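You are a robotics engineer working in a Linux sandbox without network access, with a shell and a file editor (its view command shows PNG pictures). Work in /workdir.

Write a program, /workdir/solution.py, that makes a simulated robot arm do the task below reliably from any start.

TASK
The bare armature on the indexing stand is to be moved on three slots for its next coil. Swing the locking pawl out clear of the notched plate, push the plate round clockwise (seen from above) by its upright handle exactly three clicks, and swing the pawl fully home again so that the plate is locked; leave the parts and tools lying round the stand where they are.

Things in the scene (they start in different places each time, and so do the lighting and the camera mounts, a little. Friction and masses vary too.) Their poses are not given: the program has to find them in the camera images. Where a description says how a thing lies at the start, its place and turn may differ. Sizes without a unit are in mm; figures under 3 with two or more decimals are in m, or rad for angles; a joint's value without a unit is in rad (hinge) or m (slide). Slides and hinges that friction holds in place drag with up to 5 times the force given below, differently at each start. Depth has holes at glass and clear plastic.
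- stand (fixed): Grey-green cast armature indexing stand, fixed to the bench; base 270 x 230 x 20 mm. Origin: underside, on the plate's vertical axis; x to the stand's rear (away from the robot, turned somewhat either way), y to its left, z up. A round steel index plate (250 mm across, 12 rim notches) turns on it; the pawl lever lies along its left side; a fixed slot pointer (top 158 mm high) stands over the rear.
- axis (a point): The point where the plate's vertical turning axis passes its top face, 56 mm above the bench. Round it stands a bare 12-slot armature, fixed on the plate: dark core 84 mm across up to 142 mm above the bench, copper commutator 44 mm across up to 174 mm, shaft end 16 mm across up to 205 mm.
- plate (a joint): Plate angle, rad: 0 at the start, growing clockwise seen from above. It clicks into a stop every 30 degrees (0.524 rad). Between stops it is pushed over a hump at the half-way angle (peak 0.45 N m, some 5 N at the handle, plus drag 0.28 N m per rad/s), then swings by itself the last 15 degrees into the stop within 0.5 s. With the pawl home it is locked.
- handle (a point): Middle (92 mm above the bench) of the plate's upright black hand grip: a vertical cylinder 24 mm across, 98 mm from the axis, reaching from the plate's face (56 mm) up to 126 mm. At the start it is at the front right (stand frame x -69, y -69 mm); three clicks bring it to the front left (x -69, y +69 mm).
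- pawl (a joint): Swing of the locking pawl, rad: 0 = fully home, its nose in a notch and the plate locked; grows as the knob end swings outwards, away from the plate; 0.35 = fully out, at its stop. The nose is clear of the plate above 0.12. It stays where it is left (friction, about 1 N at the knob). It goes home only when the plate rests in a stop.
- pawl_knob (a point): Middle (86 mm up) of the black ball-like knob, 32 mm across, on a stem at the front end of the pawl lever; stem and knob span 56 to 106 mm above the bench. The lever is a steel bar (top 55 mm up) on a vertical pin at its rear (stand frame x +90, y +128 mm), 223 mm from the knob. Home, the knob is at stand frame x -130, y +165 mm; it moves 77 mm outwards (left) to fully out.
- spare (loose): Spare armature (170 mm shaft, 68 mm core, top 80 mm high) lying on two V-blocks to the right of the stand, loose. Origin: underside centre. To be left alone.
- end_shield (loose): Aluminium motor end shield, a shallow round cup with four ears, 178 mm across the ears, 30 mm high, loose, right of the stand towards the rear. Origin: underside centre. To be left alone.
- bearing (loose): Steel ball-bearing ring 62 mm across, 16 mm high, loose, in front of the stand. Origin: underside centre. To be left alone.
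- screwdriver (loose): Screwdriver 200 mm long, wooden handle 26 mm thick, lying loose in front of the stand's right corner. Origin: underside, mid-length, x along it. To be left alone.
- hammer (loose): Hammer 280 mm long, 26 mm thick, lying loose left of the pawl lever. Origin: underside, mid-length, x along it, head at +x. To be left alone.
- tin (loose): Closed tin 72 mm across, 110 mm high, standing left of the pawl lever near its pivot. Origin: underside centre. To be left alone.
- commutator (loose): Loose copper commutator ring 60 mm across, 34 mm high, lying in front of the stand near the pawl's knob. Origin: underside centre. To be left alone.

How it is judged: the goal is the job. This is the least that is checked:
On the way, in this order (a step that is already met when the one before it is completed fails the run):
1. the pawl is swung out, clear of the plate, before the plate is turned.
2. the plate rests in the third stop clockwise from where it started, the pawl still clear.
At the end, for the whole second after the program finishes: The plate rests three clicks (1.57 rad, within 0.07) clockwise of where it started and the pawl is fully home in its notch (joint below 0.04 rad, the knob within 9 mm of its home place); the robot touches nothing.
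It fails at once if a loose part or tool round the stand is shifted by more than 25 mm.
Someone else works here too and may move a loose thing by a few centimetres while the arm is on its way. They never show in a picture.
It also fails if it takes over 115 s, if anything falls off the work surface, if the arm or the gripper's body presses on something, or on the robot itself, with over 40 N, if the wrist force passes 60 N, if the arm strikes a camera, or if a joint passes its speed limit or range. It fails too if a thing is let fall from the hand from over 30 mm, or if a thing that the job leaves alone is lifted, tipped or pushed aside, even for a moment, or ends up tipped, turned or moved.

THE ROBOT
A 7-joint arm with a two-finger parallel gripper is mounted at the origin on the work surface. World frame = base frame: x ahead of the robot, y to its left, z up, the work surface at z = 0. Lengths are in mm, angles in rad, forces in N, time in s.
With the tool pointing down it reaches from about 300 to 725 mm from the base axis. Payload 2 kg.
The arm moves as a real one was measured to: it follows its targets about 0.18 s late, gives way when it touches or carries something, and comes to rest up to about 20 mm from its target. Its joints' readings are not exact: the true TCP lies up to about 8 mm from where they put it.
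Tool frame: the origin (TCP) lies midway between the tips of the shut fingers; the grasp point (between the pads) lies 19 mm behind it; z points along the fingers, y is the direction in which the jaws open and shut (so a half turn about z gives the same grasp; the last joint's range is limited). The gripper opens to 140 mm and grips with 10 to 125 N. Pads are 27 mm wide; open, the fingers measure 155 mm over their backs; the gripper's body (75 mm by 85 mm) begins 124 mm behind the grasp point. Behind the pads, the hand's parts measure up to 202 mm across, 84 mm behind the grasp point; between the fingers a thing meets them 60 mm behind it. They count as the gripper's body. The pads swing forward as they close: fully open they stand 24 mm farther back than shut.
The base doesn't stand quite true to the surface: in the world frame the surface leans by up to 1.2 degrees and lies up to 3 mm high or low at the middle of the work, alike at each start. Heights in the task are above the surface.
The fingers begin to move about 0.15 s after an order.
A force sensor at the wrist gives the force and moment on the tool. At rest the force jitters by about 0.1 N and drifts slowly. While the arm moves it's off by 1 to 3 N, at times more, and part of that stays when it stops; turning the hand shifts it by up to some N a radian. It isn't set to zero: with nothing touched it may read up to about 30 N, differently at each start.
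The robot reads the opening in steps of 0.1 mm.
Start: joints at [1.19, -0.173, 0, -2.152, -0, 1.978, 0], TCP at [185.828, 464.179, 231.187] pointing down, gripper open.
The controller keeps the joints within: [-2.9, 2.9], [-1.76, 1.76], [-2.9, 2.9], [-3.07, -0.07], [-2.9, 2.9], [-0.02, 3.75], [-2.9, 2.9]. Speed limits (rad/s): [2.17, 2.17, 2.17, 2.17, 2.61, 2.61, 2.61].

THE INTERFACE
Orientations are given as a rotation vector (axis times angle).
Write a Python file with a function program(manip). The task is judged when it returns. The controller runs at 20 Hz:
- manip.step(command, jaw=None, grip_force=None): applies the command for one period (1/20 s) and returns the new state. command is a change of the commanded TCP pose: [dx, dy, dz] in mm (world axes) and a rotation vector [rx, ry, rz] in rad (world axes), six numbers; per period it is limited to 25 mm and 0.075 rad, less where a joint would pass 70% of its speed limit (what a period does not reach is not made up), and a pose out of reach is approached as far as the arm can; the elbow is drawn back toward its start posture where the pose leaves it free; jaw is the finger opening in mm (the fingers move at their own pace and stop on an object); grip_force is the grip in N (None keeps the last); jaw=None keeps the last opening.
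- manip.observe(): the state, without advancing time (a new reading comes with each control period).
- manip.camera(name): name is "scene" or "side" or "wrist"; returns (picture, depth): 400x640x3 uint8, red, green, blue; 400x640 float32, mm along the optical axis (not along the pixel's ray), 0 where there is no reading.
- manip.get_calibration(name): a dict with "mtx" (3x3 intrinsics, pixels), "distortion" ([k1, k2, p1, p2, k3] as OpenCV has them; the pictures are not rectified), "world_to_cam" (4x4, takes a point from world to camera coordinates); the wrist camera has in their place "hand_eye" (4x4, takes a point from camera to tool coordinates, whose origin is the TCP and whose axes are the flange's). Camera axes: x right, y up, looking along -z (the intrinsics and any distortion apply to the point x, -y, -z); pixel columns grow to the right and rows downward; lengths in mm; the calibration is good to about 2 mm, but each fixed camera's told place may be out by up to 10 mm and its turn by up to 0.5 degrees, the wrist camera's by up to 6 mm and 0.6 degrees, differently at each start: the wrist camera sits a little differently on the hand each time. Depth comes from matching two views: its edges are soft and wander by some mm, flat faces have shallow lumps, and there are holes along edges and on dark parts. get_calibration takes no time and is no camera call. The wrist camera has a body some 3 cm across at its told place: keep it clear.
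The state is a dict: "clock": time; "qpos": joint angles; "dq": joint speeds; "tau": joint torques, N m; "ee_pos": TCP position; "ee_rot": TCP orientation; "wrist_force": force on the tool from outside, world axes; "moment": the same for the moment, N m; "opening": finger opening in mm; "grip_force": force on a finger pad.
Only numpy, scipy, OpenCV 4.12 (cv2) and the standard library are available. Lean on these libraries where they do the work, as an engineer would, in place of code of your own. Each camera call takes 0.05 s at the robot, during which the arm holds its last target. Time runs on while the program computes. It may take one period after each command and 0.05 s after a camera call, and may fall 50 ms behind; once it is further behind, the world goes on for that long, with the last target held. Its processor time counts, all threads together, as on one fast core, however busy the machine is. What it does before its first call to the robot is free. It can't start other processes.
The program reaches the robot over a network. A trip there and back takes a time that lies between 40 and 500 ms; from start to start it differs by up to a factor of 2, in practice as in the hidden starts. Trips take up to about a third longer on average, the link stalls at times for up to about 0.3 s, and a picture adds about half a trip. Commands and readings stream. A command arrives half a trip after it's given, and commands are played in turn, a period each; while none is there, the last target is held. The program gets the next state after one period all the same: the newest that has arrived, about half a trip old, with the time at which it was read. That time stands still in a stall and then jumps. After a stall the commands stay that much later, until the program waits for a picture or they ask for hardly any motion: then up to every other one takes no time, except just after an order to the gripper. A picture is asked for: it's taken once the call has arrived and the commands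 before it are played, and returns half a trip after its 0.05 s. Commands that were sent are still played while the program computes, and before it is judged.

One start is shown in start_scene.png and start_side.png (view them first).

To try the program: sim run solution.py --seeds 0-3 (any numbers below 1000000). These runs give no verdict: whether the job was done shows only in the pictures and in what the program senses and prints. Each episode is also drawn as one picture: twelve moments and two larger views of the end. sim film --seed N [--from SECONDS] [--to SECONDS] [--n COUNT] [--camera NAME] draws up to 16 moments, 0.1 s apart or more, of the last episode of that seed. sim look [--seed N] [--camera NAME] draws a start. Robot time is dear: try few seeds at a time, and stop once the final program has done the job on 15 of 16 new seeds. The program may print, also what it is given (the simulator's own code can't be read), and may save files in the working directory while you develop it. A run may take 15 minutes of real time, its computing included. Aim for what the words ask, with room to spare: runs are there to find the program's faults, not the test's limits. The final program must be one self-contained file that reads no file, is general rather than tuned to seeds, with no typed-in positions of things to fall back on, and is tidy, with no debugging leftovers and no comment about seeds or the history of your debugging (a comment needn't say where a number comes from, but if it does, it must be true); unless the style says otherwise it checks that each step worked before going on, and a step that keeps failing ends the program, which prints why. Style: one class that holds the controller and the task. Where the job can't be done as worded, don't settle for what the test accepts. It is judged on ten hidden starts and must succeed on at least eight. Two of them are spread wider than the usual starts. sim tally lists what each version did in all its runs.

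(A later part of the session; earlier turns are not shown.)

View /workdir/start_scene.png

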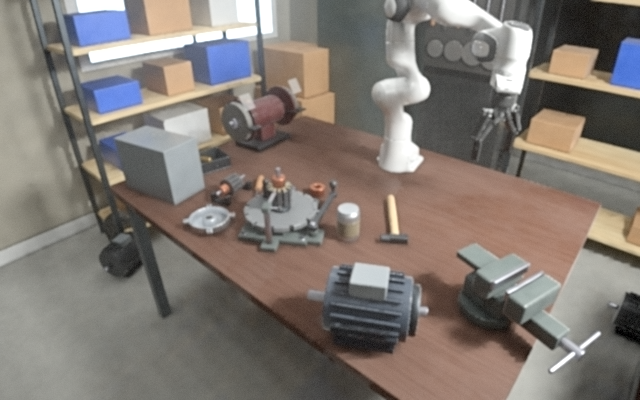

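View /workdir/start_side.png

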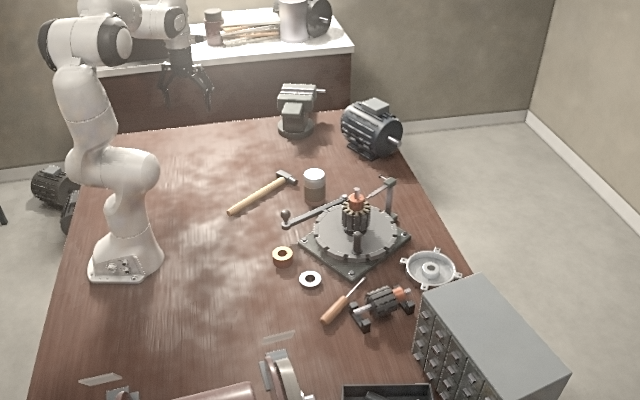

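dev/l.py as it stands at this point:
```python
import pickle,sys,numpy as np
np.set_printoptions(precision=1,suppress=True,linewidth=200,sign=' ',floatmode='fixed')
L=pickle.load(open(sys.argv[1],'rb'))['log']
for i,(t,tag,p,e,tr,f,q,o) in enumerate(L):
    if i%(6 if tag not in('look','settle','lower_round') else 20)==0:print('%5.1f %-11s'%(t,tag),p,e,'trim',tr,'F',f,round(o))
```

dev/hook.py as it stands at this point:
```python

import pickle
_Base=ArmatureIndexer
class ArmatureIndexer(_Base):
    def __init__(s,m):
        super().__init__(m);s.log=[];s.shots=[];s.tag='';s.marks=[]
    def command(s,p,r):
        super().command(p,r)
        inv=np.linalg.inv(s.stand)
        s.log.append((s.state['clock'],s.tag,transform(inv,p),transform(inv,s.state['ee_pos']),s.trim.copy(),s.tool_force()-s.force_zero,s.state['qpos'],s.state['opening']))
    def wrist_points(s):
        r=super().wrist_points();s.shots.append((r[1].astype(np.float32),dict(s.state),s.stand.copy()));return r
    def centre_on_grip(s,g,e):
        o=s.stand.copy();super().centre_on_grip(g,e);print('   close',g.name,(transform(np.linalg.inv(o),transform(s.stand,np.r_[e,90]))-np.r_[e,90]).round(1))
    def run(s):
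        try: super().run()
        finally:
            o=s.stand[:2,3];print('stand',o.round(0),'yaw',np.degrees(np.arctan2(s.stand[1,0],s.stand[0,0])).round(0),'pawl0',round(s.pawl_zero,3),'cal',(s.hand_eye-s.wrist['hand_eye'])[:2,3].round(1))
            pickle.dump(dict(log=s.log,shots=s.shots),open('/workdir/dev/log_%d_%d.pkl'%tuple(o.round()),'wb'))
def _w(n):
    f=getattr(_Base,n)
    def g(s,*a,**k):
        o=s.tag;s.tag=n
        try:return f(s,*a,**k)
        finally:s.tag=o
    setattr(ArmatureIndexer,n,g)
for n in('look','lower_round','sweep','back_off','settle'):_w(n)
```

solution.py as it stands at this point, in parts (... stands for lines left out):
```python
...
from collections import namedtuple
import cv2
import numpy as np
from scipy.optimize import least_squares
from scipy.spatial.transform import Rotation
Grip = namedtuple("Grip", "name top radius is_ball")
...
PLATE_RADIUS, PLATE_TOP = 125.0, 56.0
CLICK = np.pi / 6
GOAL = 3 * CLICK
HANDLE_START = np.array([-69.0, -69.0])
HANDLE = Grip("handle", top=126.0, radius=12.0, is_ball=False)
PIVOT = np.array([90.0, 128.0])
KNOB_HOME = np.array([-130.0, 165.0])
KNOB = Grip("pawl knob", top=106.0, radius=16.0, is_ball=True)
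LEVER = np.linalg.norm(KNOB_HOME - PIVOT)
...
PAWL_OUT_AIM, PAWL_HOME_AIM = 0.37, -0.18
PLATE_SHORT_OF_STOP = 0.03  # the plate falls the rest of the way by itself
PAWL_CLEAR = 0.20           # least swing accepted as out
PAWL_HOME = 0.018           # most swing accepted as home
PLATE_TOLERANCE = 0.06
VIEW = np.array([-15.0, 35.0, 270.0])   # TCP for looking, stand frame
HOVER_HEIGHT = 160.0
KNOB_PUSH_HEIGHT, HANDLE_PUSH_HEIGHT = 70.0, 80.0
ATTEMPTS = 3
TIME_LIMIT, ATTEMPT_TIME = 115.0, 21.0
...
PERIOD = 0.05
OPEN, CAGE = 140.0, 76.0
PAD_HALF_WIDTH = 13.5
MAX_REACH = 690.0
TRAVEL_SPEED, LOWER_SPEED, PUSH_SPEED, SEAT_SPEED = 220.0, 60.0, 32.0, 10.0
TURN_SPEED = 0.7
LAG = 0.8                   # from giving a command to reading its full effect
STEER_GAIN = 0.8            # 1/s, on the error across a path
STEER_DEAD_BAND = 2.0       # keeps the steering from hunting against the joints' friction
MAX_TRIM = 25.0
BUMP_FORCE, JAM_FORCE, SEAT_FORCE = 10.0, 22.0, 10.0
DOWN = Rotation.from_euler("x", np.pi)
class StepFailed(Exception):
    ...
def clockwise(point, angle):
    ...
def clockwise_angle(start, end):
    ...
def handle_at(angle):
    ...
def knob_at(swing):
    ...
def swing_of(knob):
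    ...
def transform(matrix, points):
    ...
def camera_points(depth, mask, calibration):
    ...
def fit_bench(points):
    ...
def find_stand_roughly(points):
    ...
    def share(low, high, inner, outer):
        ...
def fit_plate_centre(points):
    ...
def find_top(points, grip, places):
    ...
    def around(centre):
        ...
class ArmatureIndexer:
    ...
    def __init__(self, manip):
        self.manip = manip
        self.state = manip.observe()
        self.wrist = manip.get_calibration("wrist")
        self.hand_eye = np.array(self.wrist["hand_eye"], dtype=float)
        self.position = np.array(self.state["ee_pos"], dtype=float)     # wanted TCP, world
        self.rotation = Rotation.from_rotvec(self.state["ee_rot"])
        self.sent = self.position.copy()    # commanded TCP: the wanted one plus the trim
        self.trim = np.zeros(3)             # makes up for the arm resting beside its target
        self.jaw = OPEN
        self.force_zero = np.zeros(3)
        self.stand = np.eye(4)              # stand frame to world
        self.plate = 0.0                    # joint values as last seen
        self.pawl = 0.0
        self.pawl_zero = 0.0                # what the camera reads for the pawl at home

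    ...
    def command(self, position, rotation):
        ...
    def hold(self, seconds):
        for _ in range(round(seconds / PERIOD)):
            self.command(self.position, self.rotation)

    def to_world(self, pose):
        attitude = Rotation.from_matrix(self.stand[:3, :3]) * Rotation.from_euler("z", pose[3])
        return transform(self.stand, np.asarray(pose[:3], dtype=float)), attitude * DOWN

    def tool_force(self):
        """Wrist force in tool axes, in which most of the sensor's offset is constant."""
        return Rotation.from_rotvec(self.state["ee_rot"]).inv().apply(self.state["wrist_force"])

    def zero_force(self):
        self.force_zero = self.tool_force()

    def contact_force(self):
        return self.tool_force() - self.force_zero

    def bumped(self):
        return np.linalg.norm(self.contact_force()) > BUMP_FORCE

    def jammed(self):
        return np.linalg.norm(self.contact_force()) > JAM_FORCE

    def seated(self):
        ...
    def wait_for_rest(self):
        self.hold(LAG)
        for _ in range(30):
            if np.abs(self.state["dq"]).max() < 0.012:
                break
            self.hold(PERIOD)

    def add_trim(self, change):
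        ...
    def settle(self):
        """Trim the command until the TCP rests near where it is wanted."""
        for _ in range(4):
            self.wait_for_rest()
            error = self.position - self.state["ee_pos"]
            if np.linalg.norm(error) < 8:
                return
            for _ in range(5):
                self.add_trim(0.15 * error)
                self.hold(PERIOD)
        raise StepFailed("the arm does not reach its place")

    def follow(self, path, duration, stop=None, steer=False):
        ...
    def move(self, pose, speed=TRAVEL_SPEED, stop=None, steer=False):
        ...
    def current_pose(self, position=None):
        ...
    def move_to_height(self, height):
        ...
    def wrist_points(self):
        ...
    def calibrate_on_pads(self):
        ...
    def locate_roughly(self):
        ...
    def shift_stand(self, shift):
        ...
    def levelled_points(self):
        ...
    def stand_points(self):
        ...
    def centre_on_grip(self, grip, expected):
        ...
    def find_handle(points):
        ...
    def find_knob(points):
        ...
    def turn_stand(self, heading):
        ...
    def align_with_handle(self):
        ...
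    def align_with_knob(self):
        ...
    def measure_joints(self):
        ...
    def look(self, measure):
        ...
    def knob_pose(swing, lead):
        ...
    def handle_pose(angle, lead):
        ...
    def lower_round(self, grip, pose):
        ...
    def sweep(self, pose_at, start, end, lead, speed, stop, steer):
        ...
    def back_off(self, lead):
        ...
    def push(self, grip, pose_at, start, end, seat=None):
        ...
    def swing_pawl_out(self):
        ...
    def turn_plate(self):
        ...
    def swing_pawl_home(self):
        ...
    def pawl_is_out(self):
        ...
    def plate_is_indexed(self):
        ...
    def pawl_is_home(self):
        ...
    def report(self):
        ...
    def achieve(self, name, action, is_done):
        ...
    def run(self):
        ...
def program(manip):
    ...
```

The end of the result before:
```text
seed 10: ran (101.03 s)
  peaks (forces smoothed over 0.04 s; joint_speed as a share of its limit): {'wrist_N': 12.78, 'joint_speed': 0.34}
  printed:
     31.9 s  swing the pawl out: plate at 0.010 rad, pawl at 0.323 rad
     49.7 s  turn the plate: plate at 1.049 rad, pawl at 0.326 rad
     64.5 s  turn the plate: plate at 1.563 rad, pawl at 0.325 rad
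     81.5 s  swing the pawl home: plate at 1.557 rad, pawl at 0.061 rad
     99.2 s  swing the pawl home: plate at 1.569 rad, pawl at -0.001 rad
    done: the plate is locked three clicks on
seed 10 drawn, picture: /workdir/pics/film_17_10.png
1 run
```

```bash
cd /workdir; sim run solution.py --seeds 100-107
```

```text
seed 100: ran (67.32 s)
  peaks (forces smoothed over 0.04 s; joint_speed as a share of its limit): {'wrist_N': 18.26, 'joint_speed': 0.35}
  printed:
     26.6 s  swing the pawl out: plate at 0.015 rad, pawl at 0.318 rad
     44.8 s  turn the plate: plate at 1.562 rad, pawl at 0.317 rad
     65.7 s  swing the pawl home: plate at 1.571 rad, pawl at 0.007 rad
    done: the plate is locked three clicks on
seed 101: ran (83.85 s)
  peaks (forces smoothed over 0.04 s; joint_speed as a share of its limit): {'wrist_N': 14.78, 'joint_speed': 0.36}
  printed:
     29.6 s  swing the pawl out: plate at -0.006 rad, pawl at 0.316 rad
    the handle resisted too much
     46.3 s  turn the plate: plate at 1.039 rad, pawl at 0.321 rad
     60.8 s  turn the plate: plate at 1.561 rad, pawl at 0.320 rad
     82.1 s  swing the pawl home: plate at 1.551 rad, pawl at 0.007 rad
    done: the plate is locked three clicks on
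seed 102: ran (71.85 s)
  peaks (forces smoothed over 0.04 s; joint_speed as a share of its limit): {'wrist_N': 16.68, 'joint_speed': 0.34}
  printed:
     28.8 s  swing the pawl out: plate at 0.012 rad, pawl at 0.333 rad
     49.6 s  turn the plate: plate at 1.565 rad, pawl at 0.341 rad
     70.3 s  swing the pawl home: plate at 1.562 rad, pawl at -0.004 rad
    done: the plate is locked three clicks on
seed 103: ran (70.62 s)
  peaks (forces smoothed over 0.04 s; joint_speed as a share of its limit): {'wrist_N': 14.22, 'joint_speed': 0.37}
  printed:
     28.6 s  swing the pawl out: plate at 0.023 rad, pawl at 0.334 rad
     49.6 s  turn the plate: plate at 1.575 rad, pawl at 0.341 rad
     69.1 s  swing the pawl home: plate at 1.583 rad, pawl at 0.009 rad
    done: the plate is locked three clicks on
seed 104: ran (68.93 s)
  peaks (forces smoothed over 0.04 s; joint_speed as a share of its limit): {'wrist_N': 13.5, 'joint_speed': 0.34}
  printed:
     27.8 s  swing the pawl out: plate at 0.020 rad, pawl at 0.346 rad
     46.6 s  turn the plate: plate at 1.569 rad, pawl at 0.353 rad
     67.3 s  swing the pawl home: plate at 1.573 rad, pawl at 0.007 rad
    done: the plate is locked three clicks on
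seed 105: ran (71.46 s)
  peaks (forces smoothed over 0.04 s; joint_speed as a share of its limit): {'wrist_N': 15.36, 'joint_speed': 0.35}
  printed:
     29.2 s  swing the pawl out: plate at 0.018 rad, pawl at 0.325 rad
     50.2 s  turn the plate: plate at 1.563 rad, pawl at 0.339 rad
     69.9 s  swing the pawl home: plate at 1.573 rad, pawl at 0.011 rad
    done: the plate is locked three clicks on
seed 106: ran (71.93 s)
  peaks (forces smoothed over 0.04 s; joint_speed as a share of its limit): {'wrist_N': 16.42, 'joint_speed': 0.36}
  printed:
     30.0 s  swing the pawl out: plate at 0.013 rad, pawl at 0.327 rad
     49.8 s  turn the plate: plate at 1.576 rad, pawl at 0.331 rad
     70.3 s  swing the pawl home: plate at 1.564 rad, pawl at 0.002 rad
    done: the plate is locked three clicks on
seed 107: ran (70.93 s)
  peaks (forces smoothed over 0.04 s; joint_speed as a share of its limit): {'wrist_N': 15.93, 'joint_speed': 0.34}
  printed:
     29.8 s  swing the pawl out: plate at 0.021 rad, pawl at 0.309 rad
     49.8 s  turn the plate: plate at 1.575 rad, pawl at 0.315 rad
     69.3 s  swing the pawl home: plate at 1.567 rad, pawl at -0.003 rad
    done: the plate is locked three clicks on
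seed 100 drawn, picture: /workdir/pics/film_25_100.png
seed 101 drawn, picture: /workdir/pics/film_25_101.png
seed 102 drawn, picture: /workdir/pics/film_25_102.png
seed 103 drawn, picture: /workdir/pics/film_25_103.png
seed 104 drawn, picture: /workdir/pics/film_25_104.png
seed 105 drawn, picture: /workdir/pics/film_25_105.png
seed 106 drawn, picture: /workdir/pics/film_25_106.png
seed 107 drawn, picture: /workdir/pics/film_25_107.png
8 run
```

```bash
cd /workdir; sim film --seed 101 --from 38 --to 44 --n 12 --camera wrist; rm dev/log*; cat solution.py dev/hook.py - > dev/run.py <<'E'
ArmatureIndexer.swing_pawl_home=lambda s:(_ for _ in ()).throw(StepFailed('cut'))
ATTEMPTS=1
E
sim run dev/run.py --seeds 101; python3 dev/l.py dev/log_* | awk '$1>33'
```

```text
picture: /workdir/pics/part_1_101.png
seed 101: ran (47.96 s)
  peaks (forces smoothed over 0.04 s; joint_speed as a share of its limit): {'wrist_N': 6.16, 'joint_speed': 0.36}
  printed:
       close pawl knob [2.1 2.9 1.3]
     29.6 s  swing the pawl out: plate at -0.006 rad, pawl at 0.316 rad
       close handle [-4.  -0.6 -0.4]
    the handle resisted too much
     46.3 s  turn the plate: plate at 1.039 rad, pawl at 0.321 rad
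    stand [664. -54.] yaw 22.0 pawl0 -0.007 cal [-3.3  0.5]
    stopped: could not turn the plate: plate at 1.039 rad, pawl at 0.321 rad
seed 101 drawn, picture: /workdir/pics/film_26_101.png
1 run
 34.0 lower_round [-65.6 -68.8 144.0] [-66.1 -65.7 156.1] trim [ 0.0 -0.1  0.0] F [ 0.3 -0.1 -0.1] 76
 35.0 lower_round [-68.3 -69.4  85.6] [-68.6 -65.4 124.0] trim [ 0.3 -0.5  0.0] F [-0.8  0.1 -0.4] 76
 35.9             [-70.6 -67.4  80.0] [-70.5 -66.1  79.9] trim [ 0.6 -0.6 -0.1] F [-0.4 -0.3  0.4] 76
 36.2             [-76.7 -61.4  80.0] [-70.3 -66.0  79.8] trim [ 0.6 -0.6 -0.1] F [-0.5 -0.5  0.0] 76
 36.5             [-83.3 -54.9  80.0] [-70.5 -65.4  78.8] trim [ 0.6 -0.6 -0.1] F [-0.9 -0.5 -0.3] 76
 36.7             [-86.9 -51.3  80.0] [-71.8 -63.6  75.7] trim [ 0.6 -0.6  0.1] F [-0.1  0.3 -0.1] 76
 37.0 sweep       [-88.5 -48.5  80.0] [-78.2 -56.9  74.2] trim [ 0.3 -1.1  0.7] F [-1.0 -0.4 -0.2] 76
 37.3 sweep       [-92.5 -40.5  80.0] [-83.5 -51.7  75.3] trim [ 0.2 -1.4  1.4] F [-0.6 -0.4 -0.3] 76
 37.7 sweep       [-95.9 -31.6  80.0] [-85.6 -50.1  75.5] trim [ 0.2 -1.4  2.1] F [-0.3  0.0  0.6] 76
 37.9 sweep       [-98.5 -22.4  80.0] [-86.8 -48.4  75.9] trim [ 0.2 -1.4  2.6] F [ 0.7  1.7  1.5] 76
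 38.3 sweep       [-100.2  -13.0   80.0] [-87.3 -42.0  75.6] trim [ 0.2 -1.4  3.1] F [ 3.3  5.7  2.2] 76
 38.6 sweep       [-100.9   -3.4   80.0] [-88.1 -35.9  75.4] trim [-0.1 -1.8  3.7] F [ 5.1  7.8  2.9] 76
 38.8 sweep       [-100.8    6.1   80.0] [-91.0 -27.4  75.6] trim [-0.8 -2.3  4.3] F [ 5.6  7.4  2.1] 76
 39.1 sweep       [-99.8  15.6  80.0] [-96.1 -11.1  77.3] trim [-1.3 -2.5  4.8] F [ 7.8  4.3 -0.2] 76
 39.4 sweep       [-97.8  25.0  80.0] [-98.2   0.0  79.4] trim [-1.6 -2.5  4.9] F [10.0  4.5 -0.7] 76
 39.7 sweep       [-95.0  34.1  80.0] [-97.2   6.4  79.7] trim [-1.8 -2.5  4.9] F [ 13.4   6.5   1.1] 76
 40.0 sweep       [-91.4  43.0  80.0] [-94.8  11.1  79.5] trim [-2.4 -2.5  4.9] F [ 15.0   8.4   0.9] 76
 40.4 sweep       [-86.9  51.4  80.0] [-92.4  18.7  79.5] trim [-3.3 -2.5  4.9] F [ 18.4   9.6   1.8] 76
 40.7 sweep       [-81.7  59.4  80.0] [-90.5  31.9  79.6] trim [-4.4 -2.5  4.9] F [19.3  4.1 -0.3] 76
 40.9 sweep       [-75.7  66.9  80.0] [-87.3  46.5  79.8] trim [-4.8 -2.5  4.9] F [ 22.0   1.4   0.7] 76
 41.2 back_off    [-79.1  59.9  80.0] [-84.5  53.6  79.9] trim [-4.8 -2.5  4.9] F [ 24.1   3.0   0.1] 76
 41.5 back_off    [-86.9  44.4  80.0] [-80.8  58.8  80.3] trim [-4.8 -2.5  4.9] F [ 27.4   4.2   1.0] 76
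 41.8 back_off    [-93.8  30.6  80.0] [-80.4  58.8  80.4] trim [-4.8 -2.5  4.9] F [27.6  2.4 -0.1] 76
 42.1 back_off    [-95.4  27.3  80.0] [-84.2  50.9  80.4] trim [-4.8 -2.5  4.9] F [ 26.7   0.1   0.3] 76
 43.0 look        [-95.4  27.3 173.0] [-95.4  29.2  80.5] trim [-4.8 -2.5  4.9] F [26.9 -0.3  0.1] 76
 43.9 look        [-67.1  30.0 263.9] [-97.2  32.2 234.7] trim [ 0.0  0.0  0.0] F [23.7 -0.4 -2.2] 76
 44.9 look        [-15.0  35.0 270.0] [-33.6  40.0 264.5] trim [ 0.0  0.0  0.0] F [19.7  2.2 -0.1] 140
```

```bash
cd /workdir; python3 - <<'E'
s=open('solution.py').read()
def rep(a,b):
    global s
    assert s.count(a)==1,a
    s=s.replace(a,b)
def between(a,b,new):
    global s
    i=s.index(a);j=s.index(b,i);s=s[:i]+new+s[j:]
between("    def tool_force(","    def bumped",'''    def learn_force_offset(self):
        """With the hand in free air, refit the part of the sensor's offset that turns with it."""
        attitude = Rotation.from_rotvec(self.state["ee_rot"]).as_matrix()
        self.free_readings.append((attitude, np.array(self.state["wrist_force"])))
        attitudes, forces = (np.array(part) for part in zip(*self.free_readings))
        design = (attitudes - attitudes.mean(axis=0)).reshape(-1, 3)
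        changes = (forces - forces.mean(axis=0)).ravel()
        self.turning_offset = np.linalg.solve(design.T @ design + 0.1 * np.eye(3),
                                              design.T @ changes)

    def world_force(self):
        attitude = Rotation.from_rotvec(self.state["ee_rot"])
        return self.state["wrist_force"] - attitude.apply(self.turning_offset)

    def zero_force(self):
        self.force_zero = self.world_force()

    def contact_force(self):
        """Force on the hand since the last zeroing, in tool axes."""
        return self.rotation.inv().apply(self.world_force() - self.force_zero)

''')
rep("""        self.force_zero = np.zeros(3)
""","""        self.free_readings = []             # (attitude, force) with nothing touched
        self.turning_offset = np.zeros(3)
        self.force_zero = np.zeros(3)
""")
rep("""        self.hold(PERIOD)
        hand = (depth""","""        self.hold(PERIOD)
        self.learn_force_offset()
        hand = (depth""")
open('solution.py','w').write(s)
E
sed -i 's/s.tool_force()-s.force_zero/s.contact_force()/' dev/hook.py
python3 - <<'E'
import sys;sys.path.insert(0,'/workdir')
import pickle,glob
from solution import *
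np.set_printoptions(precision=1,suppress=True)
a=ArmatureIndexer.__new__(ArmatureIndexer);a.free_readings=[]
S=pickle.load(open(glob.glob('/workdir/dev/log_*')[0],'rb'))['shots']
for _,st,_ in S:a.state=st;a.learn_force_offset();print(st['wrist_force'],a.turning_offset)
for f in glob.glob('/workdir/dev/d1_*'):
    a.free_readings=[]
    for _,st in pickle.load(open(f,'rb'))['shots']:a.state=st;a.learn_force_offset()
    print(a.turning_offset)
E
cat solution.py dev/hook.py > dev/run.py; rm dev/log*; sim run dev/run.py --seeds 101,5; for f in dev/log_*; do python3 dev/l.py $f | awk '$1>36' | grep -v look | awk 'NR%2==0'; done
```

```text
[  9.8 -16.3  -4.4] [0. 0. 0.]
[ 14.2 -17.   -4.2] [ 2.4 -2.5  0. ]
[ 13.1 -16.2  -4.4] [ 2.4 -2.5  0.1]
[ 13.5 -16.7  -3.7] [ 2.5 -2.5  0. ]
[ 12.6 -16.7  -4.5] [ 2.4 -2.5  0. ]
[  9.8 -16.2  -4.4] [ 2.6 -2.6  0. ]
[ 12.7 -16.4  -4.3] [ 2.6 -2.6  0. ]
[ 7.3 -1.5  0. ]
[-2.7  4.1 -0. ]
seed 101: ran (70.29 s)
  peaks (forces smoothed over 0.04 s; joint_speed as a share of its limit): {'wrist_N': 12.91, 'joint_speed': 0.36}
  printed:
       close pawl knob [2.1 2.9 1.3]
     29.6 s  swing the pawl out: plate at -0.006 rad, pawl at 0.316 rad
       close handle [-4.  -0.6 -0.4]
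     48.2 s  turn the plate: plate at 1.549 rad, pawl at 0.323 rad
       close pawl knob [1.6 2.1 1.5]
     68.6 s  swing the pawl home: plate at 1.568 rad, pawl at 0.011 rad
    stand [664. -54.] yaw 22.0 pawl0 -0.007 cal [-3.3  0.5]
    done: the plate is locked three clicks on
seed 5: ran (71.23 s)
  peaks (forces smoothed over 0.04 s; joint_speed as a share of its limit): {'wrist_N': 13.0, 'joint_speed': 0.33}
  printed:
       close pawl knob [0.1 2.9 1.1]
     28.7 s  swing the pawl out: plate at 0.013 rad, pawl at 0.341 rad
       close handle [ 0.1 -0.9 -0.3]
     48.8 s  turn the plate: plate at 1.565 rad, pawl at 0.337 rad
       close pawl knob [1.6 5.7 1.3]
     69.6 s  swing the pawl home: plate at 1.572 rad, pawl at -0.004 rad
    stand [613.  89.] yaw -7.0 pawl0 0.004 cal [3.3 1.7]
    done: the plate is locked three clicks on
seed 5 drawn, picture: /workdir/pics/film_28_5.png
seed 101 drawn, picture: /workdir/pics/film_28_101.png
2 run
 36.5             [-73.7 -64.2  80.0] [-72.4 -67.2  80.7] trim [ 1.2 -0.1 -0.2] F [-0.4  0.5 -1.0] 76
 37.1             [-86.1 -51.5  80.0] [-74.3 -63.3  79.4] trim [ 1.2 -0.1 -0.2] F [-0.5  0.5 -0.4] 76
 37.7 sweep       [-90.6 -44.5  80.0] [-81.6 -54.2  74.8] trim [ 0.8 -0.1  0.4] F [-0.2  0.4 -0.8] 76
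 38.4 sweep       [-97.4 -26.7  80.0] [-86.4 -50.1  75.4] trim [ 0.6 -0.1  1.8] F [ 0.7  1.5 -0.3] 76
 38.9 sweep       [-100.7   -7.9   80.0] [-89.3 -38.7  75.5] trim [ 0.5 -0.1  2.9] F [ 0.6  5.0  1.3] 76
 39.4 sweep       [-100.4   11.1   80.0] [-92.5 -26.2  75.5] trim [-0.7 -0.1  4.1] F [-0.4  6.5 -0.9] 76
 40.1 sweep       [-96.5  29.8  80.0] [-101.7    4.7   77.9] trim [-1.0 -0.1  4.6] F [ 0.6  0.3 -0.8] 76
 40.7 sweep       [-89.2  47.4  80.0] [-101.2   14.4   80.4] trim [-1.0 -0.1  4.6] F [ 3.9  3.9  2.3] 76
 41.3 sweep       [-78.7  63.3  80.0] [-97.2  35.3  80.8] trim [-1.0 -0.1  4.6] F [ 0.0  1.1 -1.4] 76
 41.9 sweep       [-65.4  76.9  80.0] [-87.1  56.7  83.6] trim [-0.6 -0.2  4.1] F [ 1.3  1.5 -1.8] 76
 42.6 sweep       [-53.4  85.7  80.0] [-78.4  63.2  83.1] trim [-0.6 -0.2  3.4] F [ 0.9  4.7 -2.8] 76
 43.1             [-53.2  85.8  80.0] [-65.3  79.8  83.2] trim [-0.6 -0.2  3.4] F [-0.6  0.3 -1.1] 76
 43.8 back_off    [-56.9  81.9  80.0] [-58.9  84.4  81.4] trim [-0.6 -0.2  3.4] F [ 0.1 -0.0 -0.9] 76
 44.3 back_off    [-71.0  67.0  80.0] [-58.6  83.7  81.5] trim [-0.6 -0.2  3.4] F [ 0.6  0.1 -1.2] 76
 50.7 lower_round [-105.3  235.7  187.7] [-111.6  229.0  252.0] trim [ 0.0  0.0  0.0] F [-1.4 -0.9 -0.1] 76
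 52.7 settle      [-105.3  235.7  160.0] [-108.2  237.2  156.4] trim [ 0.0  0.0  0.0] F [ 0.4 -0.3 -0.8] 76
 55.5 lower_round [-105.7  234.6   89.2] [-109.1  231.6  130.8] trim [ 0.2  0.0  0.0] F [ 0.2 -0.5  0.6] 76
 56.9             [-110.3  226.8   70.0] [-107.4  235.0   69.6] trim [ 0.4  0.0 -0.4] F [ 0.0  0.1 -0.3] 76
 57.4 sweep       [-116.0  216.3   70.0] [-107.4  232.4   66.8] trim [ 0.4  0.0 -0.4] F [-0.5  0.1  0.2] 76
 58.0 sweep       [-121.4  202.5   70.0] [-113.8  220.1   64.6] trim [ 0.4  0.0  1.2] F [ 0.1 -0.1 -0.1] 76
 58.6 sweep       [-126.9  184.5   70.0] [-117.7  213.3   64.7] trim [ 0.4  0.0  2.6] F [ 0.0 -1.6  0.9] 76
 59.3 sweep       [-130.9  166.0   70.0] [-124.8  194.4   65.0] trim [ 0.4  0.0  3.9] F [ 0.3 -1.6  2.3] 76
 59.9 sweep       [-133.3  147.4   70.0] [-129.6  175.7   66.7] trim [ 0.4  0.0  5.0] F [-0.2 -1.9  0.9] 76
 60.5 sweep       [-133.7  142.0   70.0] [-132.7  157.5   67.8] trim [ 0.4  0.0  5.3] F [-1.1 -2.2  1.0] 76
 61.1 sweep       [-134.0  136.1   70.0] [-133.6  150.1   68.5] trim [ 0.4  0.0  5.3] F [-1.0 -1.9  1.0] 76
 61.7 sweep       [-134.2  130.1   70.0] [-134.1  144.6   68.5] trim [ 0.4  0.0  5.3] F [-1.2 -1.9  0.8] 76
 62.3 sweep       [-134.1  124.1   70.0] [-134.1  140.2   68.4] trim [ 0.4  0.0  5.3] F [-0.7 -3.6  2.1] 76
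 62.8 sweep       [-134.0  118.2   70.0] [-133.0  139.9   68.2] trim [ 0.4  0.0  5.3] F [-0.7 -5.7  2.3] 76
 63.4 sweep       [-133.6  112.2   70.0] [-131.9  139.8   68.0] trim [ 0.4  0.0  5.3] F [-0.6 -7.6  2.9] 76
 64.1 back_off    [-133.2  107.1   70.0] [-130.6  139.7   67.6] trim [ 0.4  0.0  5.3] F [ -0.6 -10.6   3.8] 76
 64.7 back_off    [-133.1  135.0   70.0] [-129.6  139.7   67.3] trim [ 0.4  0.0  5.3] F [ -0.4 -12.0   4.5] 76
 65.3 back_off    [-133.0  157.3   70.0] [-130.1  140.9   67.5] trim [ 0.4  0.0  5.3] F [-0.1 -0.3 -0.2] 76
 36.5             [-83.3 -54.9  80.0] [-70.5 -65.4  78.8] trim [ 0.6 -0.6 -0.1] F [-0.9 -0.5 -0.3] 76
 37.0 sweep       [-88.5 -48.5  80.0] [-78.2 -56.9  74.2] trim [ 0.3 -1.1  0.7] F [-0.9 -0.3 -0.1] 76
 37.7 sweep       [-95.9 -31.6  80.0] [-85.6 -50.1  75.5] trim [ 0.2 -1.4  2.1] F [-0.2  0.1  0.7] 76
 38.3 sweep       [-100.2  -13.0   80.0] [-87.3 -42.0  75.6] trim [ 0.2 -1.4  3.1] F [ 1.3  3.8  2.1] 76
 38.8 sweep       [-100.8    6.1   80.0] [-91.0 -27.4  75.6] trim [-0.8 -2.3  4.3] F [-0.3  4.3  2.0] 76
 39.4 sweep       [-97.8  25.0  80.0] [-98.2   0.0  79.4] trim [-1.6 -2.5  4.9] F [-0.8  0.7 -0.7] 76
 40.0 sweep       [-91.4  43.0  80.0] [-94.8  11.1  79.5] trim [-2.4 -2.5  4.9] F [ 0.8  4.2  0.7] 76
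 40.7 sweep       [-81.7  59.4  80.0] [-90.5  31.9  79.6] trim [-4.4 -2.5  4.9] F [-0.2  1.0 -0.4] 76
 41.2 sweep       [-69.0  73.7  80.0] [-84.5  53.6  79.9] trim [-4.8 -2.5  4.9] F [ 1.1  1.0  0.0] 76
 41.8 sweep       [-54.9  84.8  80.0] [-77.4  62.6  80.6] trim [-4.8 -2.5  4.9] F [ 4.0  3.6  0.7] 76
 42.5             [-53.2  85.8  80.0] [-66.9  80.2  82.4] trim [-4.8 -2.5  4.9] F [-0.2  0.3 -0.2] 76
 43.0 back_off    [-55.7  83.2  80.0] [-62.4  87.8  83.4] trim [-4.8 -2.5  4.9] F [ 0.2  0.4  0.0] 76
 43.6 back_off    [-70.8  67.2  80.0] [-62.4  87.7  83.4] trim [-4.8 -2.5  4.9] F [ 0.4  0.6  0.2] 76
 48.6 lower_round [-42.9  88.8 265.6] [-19.2  37.6 265.9] trim [ 0.0  0.0  0.0] F [-0.3  0.0 -0.0] 140
 50.6 settle      [-106.9  233.0  160.0] [-107.5  230.2  206.5] trim [ 0.0  0.0  0.0] F [-0.5 -0.1 -0.9] 76
 52.6 settle      [-106.9  233.0  160.0] [-109.6  234.5  158.4] trim [ 0.0  0.0  0.0] F [-0.5  0.4  0.0] 76
 55.4 lower_round [-106.9  233.0   70.0] [-109.1  234.8   98.6] trim [ 1.3  0.0  0.0] F [ 0.9 -0.4 -0.0] 76
 56.2             [-111.7  223.9   70.0] [-108.4  235.5   71.1] trim [ 1.6  0.0 -0.6] F [-0.1 -0.3 -0.2] 76
 56.8 sweep       [-117.3  213.4   70.0] [-109.7  231.1   70.4] trim [ 1.7  0.0 -0.6] F [ 0.1 -0.4 -0.6] 76
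 57.4 sweep       [-122.5  199.5   70.0] [-114.6  219.9   67.3] trim [ 1.7  0.0 -0.6] F [ 0.2  0.2  0.2] 76
 58.0 sweep       [-127.7  181.4   70.0] [-116.6  212.1   66.3] trim [ 1.7  0.0 -0.0] F [ 0.0 -3.6  0.5] 76
 58.5 sweep       [-131.4  162.9   70.0] [-118.5  203.2   66.2] trim [ 1.6  0.0  0.7] F [-0.8 -5.7 -1.3] 76
 59.1 sweep       [-133.5  145.3   70.0] [-125.1  182.1   66.1] trim [ 1.3  0.0  1.6] F [-1.4 -5.6 -0.8] 76
 59.7 sweep       [-133.8  141.1   70.0] [-129.6  164.0   66.1] trim [ 1.3  0.0  2.0] F [ 1.1 -4.3  2.2] 76
 60.4 sweep       [-134.1  135.1   70.0] [-131.1  155.7   66.4] trim [ 1.3  0.0  2.0] F [ 2.7 -3.9  3.2] 76
 61.0 sweep       [-134.2  129.1   70.0] [-132.1  149.5   66.6] trim [ 1.3  0.0  2.0] F [ 2.9 -4.4  3.2] 76
 61.6 sweep       [-134.1  123.1   70.0] [-133.1  143.1   66.9] trim [ 1.3  0.0  2.0] F [ 3.3 -4.3  2.1] 76
 62.1 sweep       [-133.9  117.2   70.0] [-132.1  142.7   67.1] trim [ 1.3  0.0  2.0] F [ 4.4 -7.2  4.4] 76
 62.7 sweep       [-133.5  111.2   70.0] [-131.0  142.5   66.9] trim [ 1.3  0.0  2.0] F [ 4.7 -9.2  3.9] 76
 63.3 back_off    [-133.2  126.0   70.0] [-129.9  142.4   66.6] trim [ 1.3  0.0  2.0] F [  3.7 -11.7   3.1] 76
 63.9 back_off    [-132.6  157.9   70.0] [-129.2  142.8   66.5] trim [ 1.3  0.0  2.0] F [ 2.6 -7.7  2.5] 76
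```

```bash
cd /workdir; sim run solution.py --seeds 200-207 | grep -v drawn
```

```text
seed 200: ran (70.8 s)
  peaks (forces smoothed over 0.04 s; joint_speed as a share of its limit): {'wrist_N': 13.84, 'joint_speed': 0.36}
  printed:
     29.3 s  swing the pawl out: plate at 0.018 rad, pawl at 0.319 rad
     49.5 s  turn the plate: plate at 1.566 rad, pawl at 0.311 rad
     69.2 s  swing the pawl home: plate at 1.566 rad, pawl at 0.004 rad
    done: the plate is locked three clicks on
seed 201: ran (70.31 s)
  peaks (forces smoothed over 0.04 s; joint_speed as a share of its limit): {'wrist_N': 12.32, 'joint_speed': 0.36}
  printed:
     29.4 s  swing the pawl out: plate at 0.005 rad, pawl at 0.329 rad
     49.0 s  turn the plate: plate at 1.573 rad, pawl at 0.327 rad
     68.7 s  swing the pawl home: plate at 1.573 rad, pawl at 0.003 rad
    done: the plate is locked three clicks on
seed 202: ran (68.66 s)
  peaks (forces smoothed over 0.04 s; joint_speed as a share of its limit): {'wrist_N': 15.36, 'joint_speed': 0.35}
  printed:
     29.1 s  swing the pawl out: plate at 0.004 rad, pawl at 0.316 rad
     47.8 s  turn the plate: plate at 1.557 rad, pawl at 0.322 rad
     67.0 s  swing the pawl home: plate at 1.566 rad, pawl at 0.001 rad
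    done: the plate is locked three clicks on
seed 203: ran (69.33 s)
  peaks (forces smoothed over 0.04 s; joint_speed as a share of its limit): {'wrist_N': 15.69, 'joint_speed': 0.34}
  printed:
     29.4 s  swing the pawl out: plate at 0.017 rad, pawl at 0.335 rad
     48.7 s  turn the plate: plate at 1.575 rad, pawl at 0.335 rad
     67.8 s  swing the pawl home: plate at 1.563 rad, pawl at -0.003 rad
    done: the plate is locked three clicks on
seed 204: ran (70.63 s)
  peaks (forces smoothed over 0.04 s; joint_speed as a share of its limit): {'wrist_N': 13.84, 'joint_speed': 0.34}
  printed:
     28.7 s  swing the pawl out: plate at -0.008 rad, pawl at 0.314 rad
     48.9 s  turn the plate: plate at 1.562 rad, pawl at 0.325 rad
     68.9 s  swing the pawl home: plate at 1.568 rad, pawl at -0.001 rad
    done: the plate is locked three clicks on
seed 205: ran (69.7 s)
  peaks (forces smoothed over 0.04 s; joint_speed as a share of its limit): {'wrist_N': 16.85, 'joint_speed': 0.34}
  printed:
     29.3 s  swing the pawl out: plate at 0.009 rad, pawl at 0.326 rad
     48.9 s  turn the plate: plate at 1.571 rad, pawl at 0.328 rad
     68.2 s  swing the pawl home: plate at 1.577 rad, pawl at 0.011 rad
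    done: the plate is locked three clicks on
seed 206: ran (69.84 s)
  peaks (forces smoothed over 0.04 s; joint_speed as a share of its limit): {'wrist_N': 14.37, 'joint_speed': 0.34}
  printed:
     29.5 s  swing the pawl out: plate at 0.013 rad, pawl at 0.323 rad
     49.0 s  turn the plate: plate at 1.566 rad, pawl at 0.323 rad
     68.3 s  swing the pawl home: plate at 1.583 rad, pawl at -0.000 rad
    done: the plate is locked three clicks on
seed 207: ran (73.38 s)
  peaks (forces smoothed over 0.04 s; joint_speed as a share of its limit): {'wrist_N': 13.79, 'joint_speed': 0.34}
  printed:
     30.7 s  swing the pawl out: plate at 0.021 rad, pawl at 0.354 rad
     51.0 s  turn the plate: plate at 1.563 rad, pawl at 0.350 rad
     71.6 s  swing the pawl home: plate at 1.562 rad, pawl at 0.007 rad
    done: the plate is locked three clicks on
8 run
```

```bash
cd /workdir; sim run solution.py --seeds 208-215 | grep -v drawn; sim tally; python3 - <<'E'
import cv2,glob,numpy as np,os
ims=[]
for s in range(200,216):
    f=max(glob.glob('/workdir/pics/film_*_%d.png'%s),key=os.path.getmtime);im=cv2.imread(f)[675:,:600]
    ims.append(cv2.resize(im[:340,60:600],(486,306),interpolation=cv2.INTER_AREA))
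cv2.imwrite('/workdir/dev/a.png',np.vstack([np.hstack(ims[i:i+4]) for i in range(0,16,4)]))
ims=[]
for s in range(200,216):
    f=max(glob.glob('/workdir/pics/film_*_%d.png'%s),key=os.path.getmtime);im=cv2.imread(f)
    a=im[60:170,50:230];b=im[510:620,950:1130]
    ims.append(cv2.resize(np.hstack([a,b,cv2.absdiff(a,b)*2]),None,fx=1.7,fy=1.7))
cv2.imwrite('/workdir/dev/b.png',np.vstack([np.hstack(ims[i:i+2]) for i in range(0,16,2)]))
E
```

View /workdir/dev/a.png

View /workdir/dev/b.png

```text
seed 208: ran (70.5 s)
  peaks (forces smoothed over 0.04 s; joint_speed as a share of its limit): {'wrist_N': 12.02, 'joint_speed': 0.34}
  printed:
     29.8 s  swing the pawl out: plate at 0.015 rad, pawl at 0.346 rad
     49.3 s  turn the plate: plate at 1.569 rad, pawl at 0.346 rad
     68.9 s  swing the pawl home: plate at 1.561 rad, pawl at 0.002 rad
    done: the plate is locked three clicks on
seed 209: ran (72.73 s)
  peaks (forces smoothed over 0.04 s; joint_speed as a share of its limit): {'wrist_N': 14.14, 'joint_speed': 0.37}
  printed:
     29.0 s  swing the pawl out: plate at 0.011 rad, pawl at 0.303 rad
     50.3 s  turn the plate: plate at 1.569 rad, pawl at 0.312 rad
     71.1 s  swing the pawl home: plate at 1.564 rad, pawl at 0.005 rad
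    done: the plate is locked three clicks on
seed 210: ran (69.12 s)
  peaks (forces smoothed over 0.04 s; joint_speed as a share of its limit): {'wrist_N': 15.18, 'joint_speed': 0.35}
  printed:
     29.2 s  swing the pawl out: plate at 0.016 rad, pawl at 0.300 rad
     47.5 s  turn the plate: plate at 1.564 rad, pawl at 0.300 rad
     67.4 s  swing the pawl home: plate at 1.555 rad, pawl at 0.001 rad
    done: the plate is locked three clicks on
seed 211: ran (70.51 s)
  peaks (forces smoothed over 0.04 s; joint_speed as a share of its limit): {'wrist_N': 14.21, 'joint_speed': 0.34}
  printed:
     29.3 s  swing the pawl out: plate at 0.022 rad, pawl at 0.342 rad
     48.3 s  turn the plate: plate at 1.562 rad, pawl at 0.341 rad
     68.8 s  swing the pawl home: plate at 1.559 rad, pawl at 0.007 rad
    done: the plate is locked three clicks on
seed 212: ran (72.39 s)
  peaks (forces smoothed over 0.04 s; joint_speed as a share of its limit): {'wrist_N': 14.18, 'joint_speed': 0.37}
  printed:
     29.7 s  swing the pawl out: plate at 0.006 rad, pawl at 0.327 rad
     51.1 s  turn the plate: plate at 1.563 rad, pawl at 0.323 rad
     70.7 s  swing the pawl home: plate at 1.559 rad, pawl at -0.006 rad
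    done: the plate is locked three clicks on
seed 213: ran (71.09 s)
  peaks (forces smoothed over 0.04 s; joint_speed as a share of its limit): {'wrist_N': 13.6, 'joint_speed': 0.35}
  printed:
     30.1 s  swing the pawl out: plate at 0.012 rad, pawl at 0.303 rad
     49.6 s  turn the plate: plate at 1.564 rad, pawl at 0.307 rad
     69.3 s  swing the pawl home: plate at 1.566 rad, pawl at 0.001 rad
    done: the plate is locked three clicks on
seed 214: ran (70.13 s)
  peaks (forces smoothed over 0.04 s; joint_speed as a share of its limit): {'wrist_N': 16.67, 'joint_speed': 0.36}
  printed:
     29.4 s  swing the pawl out: plate at 0.007 rad, pawl at 0.315 rad
     49.0 s  turn the plate: plate at 1.570 rad, pawl at 0.318 rad
     68.5 s  swing the pawl home: plate at 1.560 rad, pawl at 0.005 rad
    done: the plate is locked three clicks on
seed 215: ran (67.53 s)
  peaks (forces smoothed over 0.04 s; joint_speed as a share of its limit): {'wrist_N': 14.19, 'joint_speed': 0.36}
  printed:
     28.1 s  swing the pawl out: plate at 0.010 rad, pawl at 0.324 rad
     46.0 s  turn the plate: plate at 1.568 rad, pawl at 0.330 rad
     66.0 s  swing the pawl home: plate at 1.564 rad, pawl at -0.002 rad
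    done: the plate is locked three clicks on
8 run
version 1, dev/p0.py: 4 runs, on seeds 0-3; peak wrist force 0 N, highest fall 0 mm, largest shift of a thing to be left alone 0 mm
version 2, dev/p1.py: 2 runs, on seeds 0-1; peak wrist force 1 N, highest fall 0 mm, largest shift of a thing to be left alone 0 mm
version 3, dev/run.py: 2 runs, on seeds 0-1; peak wrist force 11 N, highest fall 0 mm, largest shift of a thing to be left alone 0 mm
version 4, dev/run.py: 4 runs, on seeds 2-5; peak wrist force 17 N, highest fall 0 mm, largest shift of a thing to be left alone 0 mm
version 5, dev/run.py: 4 runs, on seeds 6-9; peak wrist force 16 N, highest fall 0 mm, largest shift of a thing to be left alone 0 mm
version 6, dev/retry.py: 1 runs, on seeds 10; peak wrist force 13 N, highest fall 0 mm, largest shift of a thing to be left alone 0 mm
version 7, solution.py: 8 runs, on seeds 100-107; peak wrist force 18 N, highest fall 0 mm, largest shift of a thing to be left alone 0 mm
version 8, dev/run.py: 1 runs, on seeds 101; peak wrist force 6 N, highest fall 0 mm, largest shift of a thing to be left alone 0 mm
version 9, dev/run.py: 2 runs, on seeds 5,101; peak wrist force 13 N, highest fall 0 mm, largest shift of a thing to be left alone 0 mm
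version 10, solution.py as it stands: 16 runs, on seeds 200-215; peak wrist force 17 N, highest fall 0 mm, largest shift of a thing to be left alone 0 mm
```

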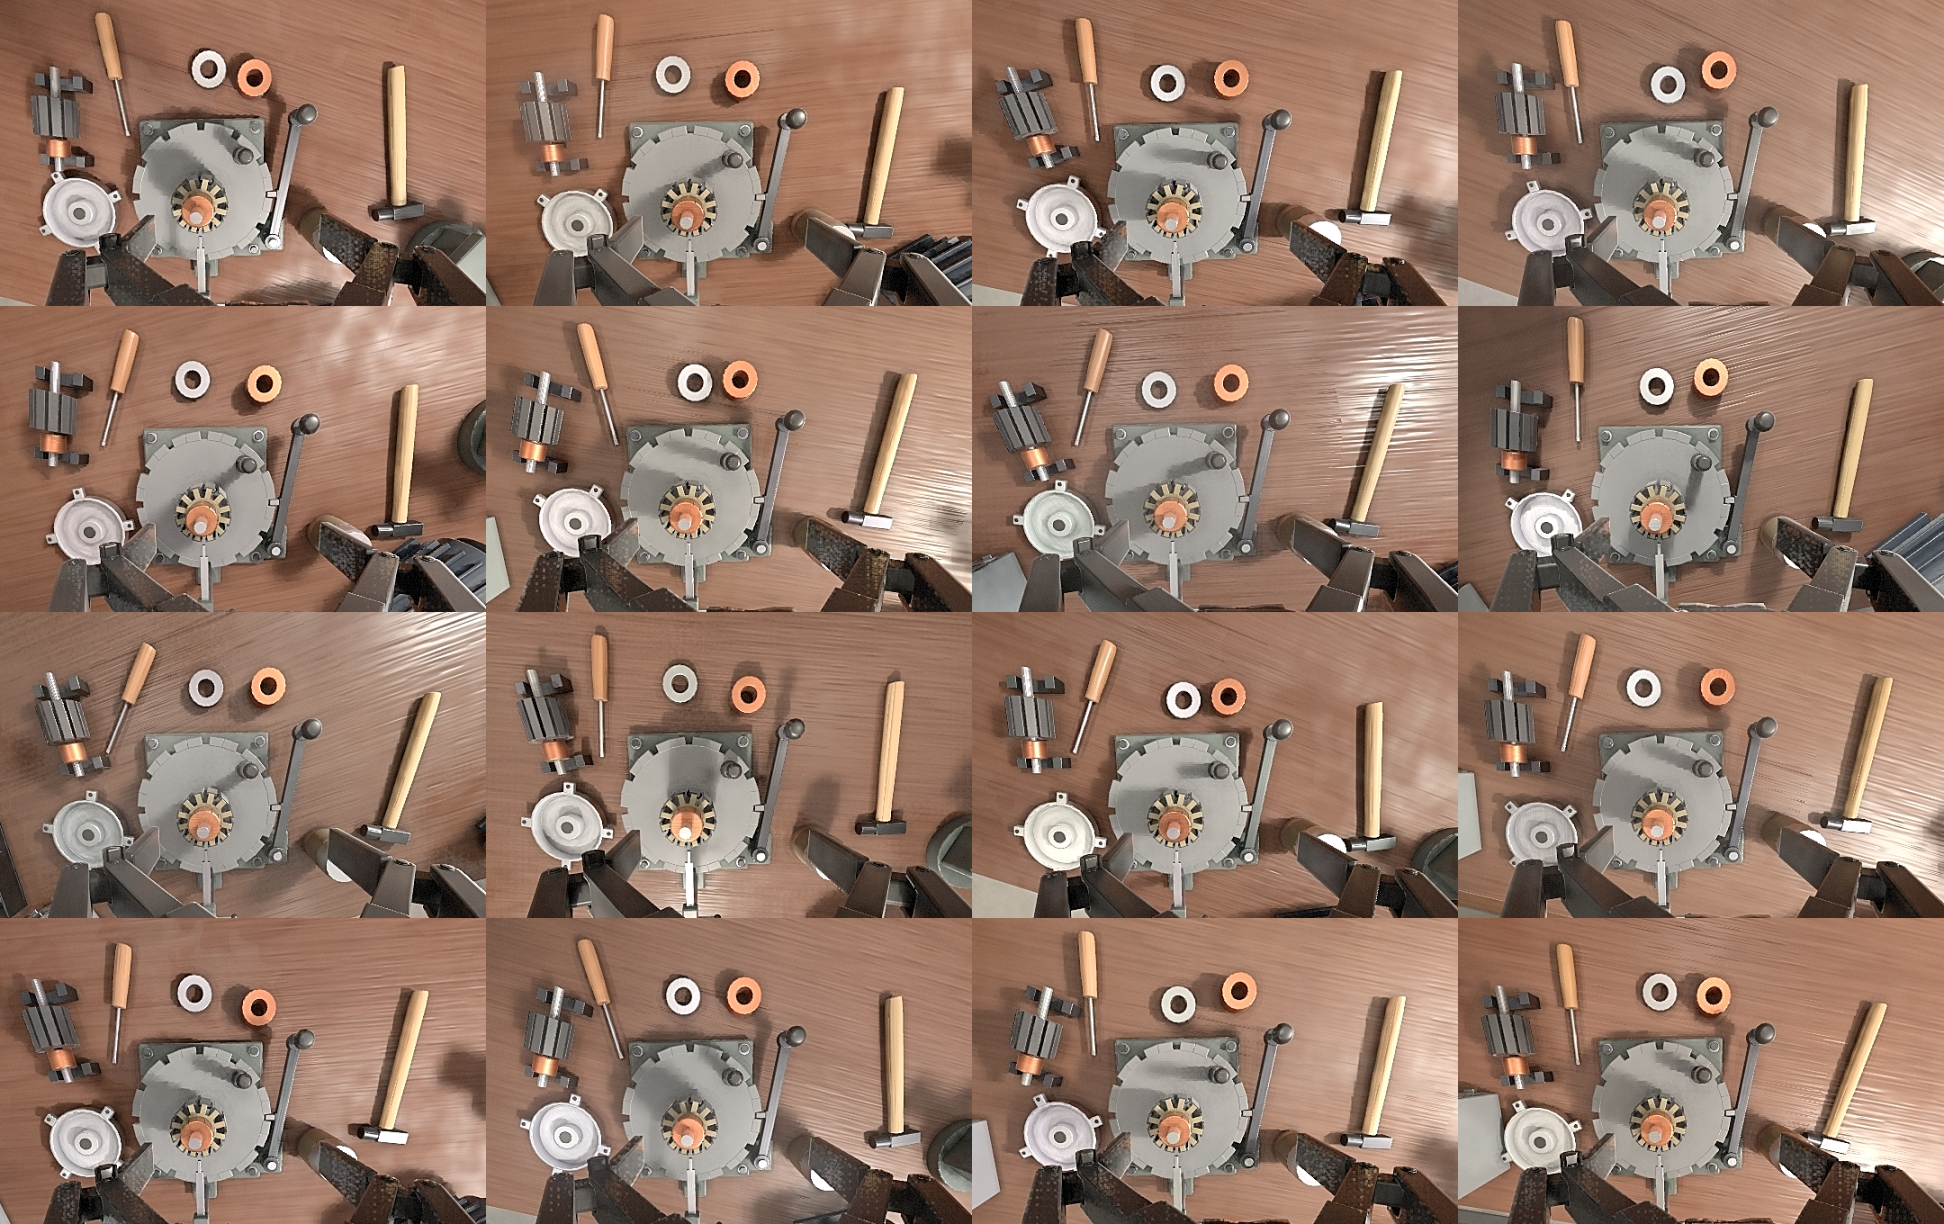

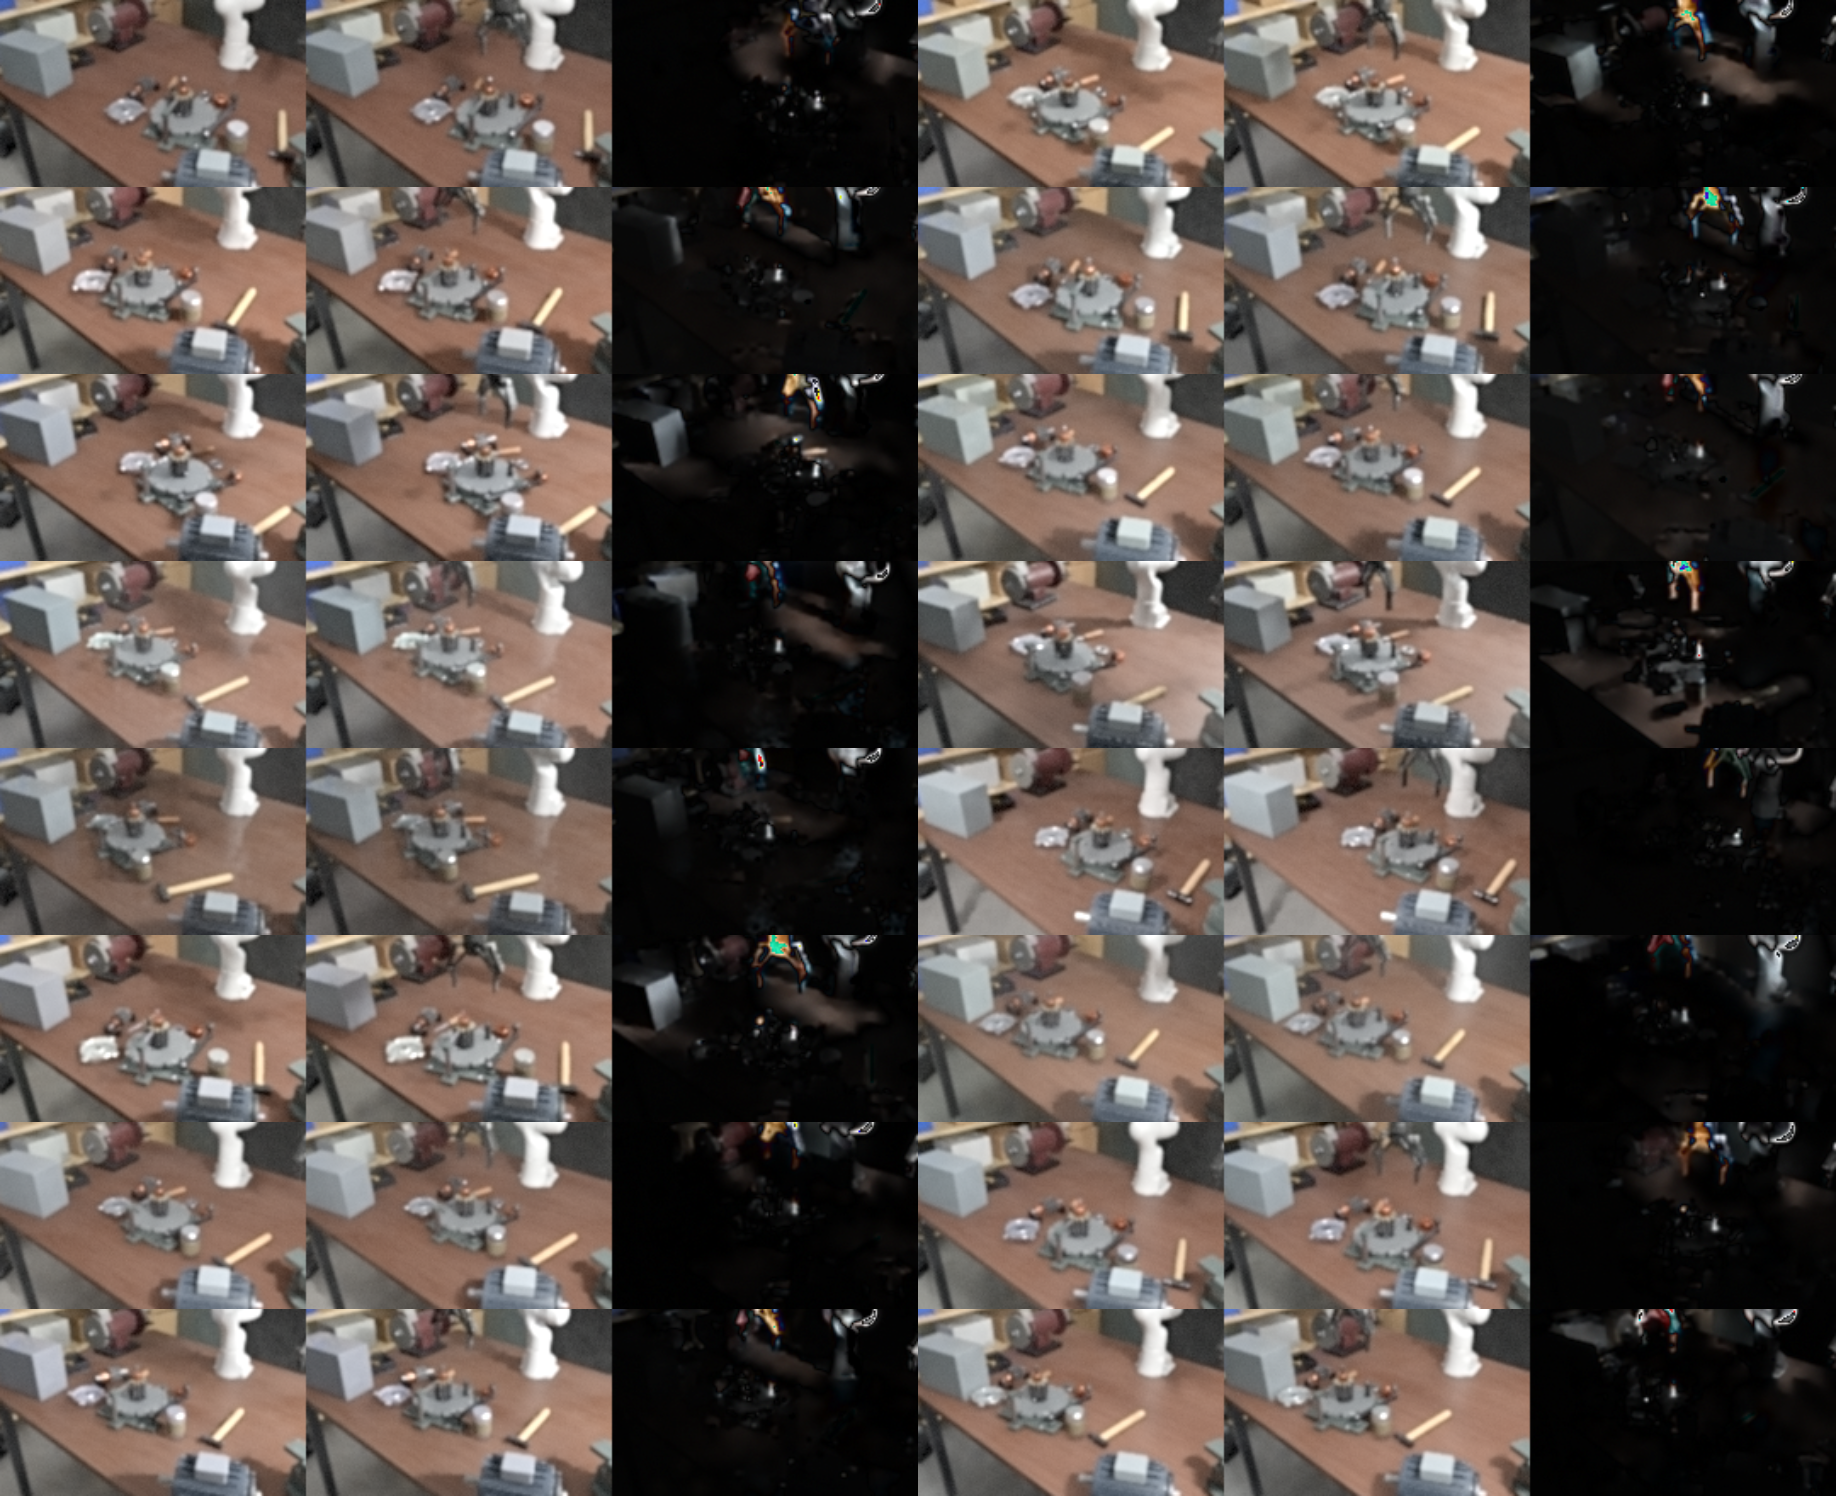

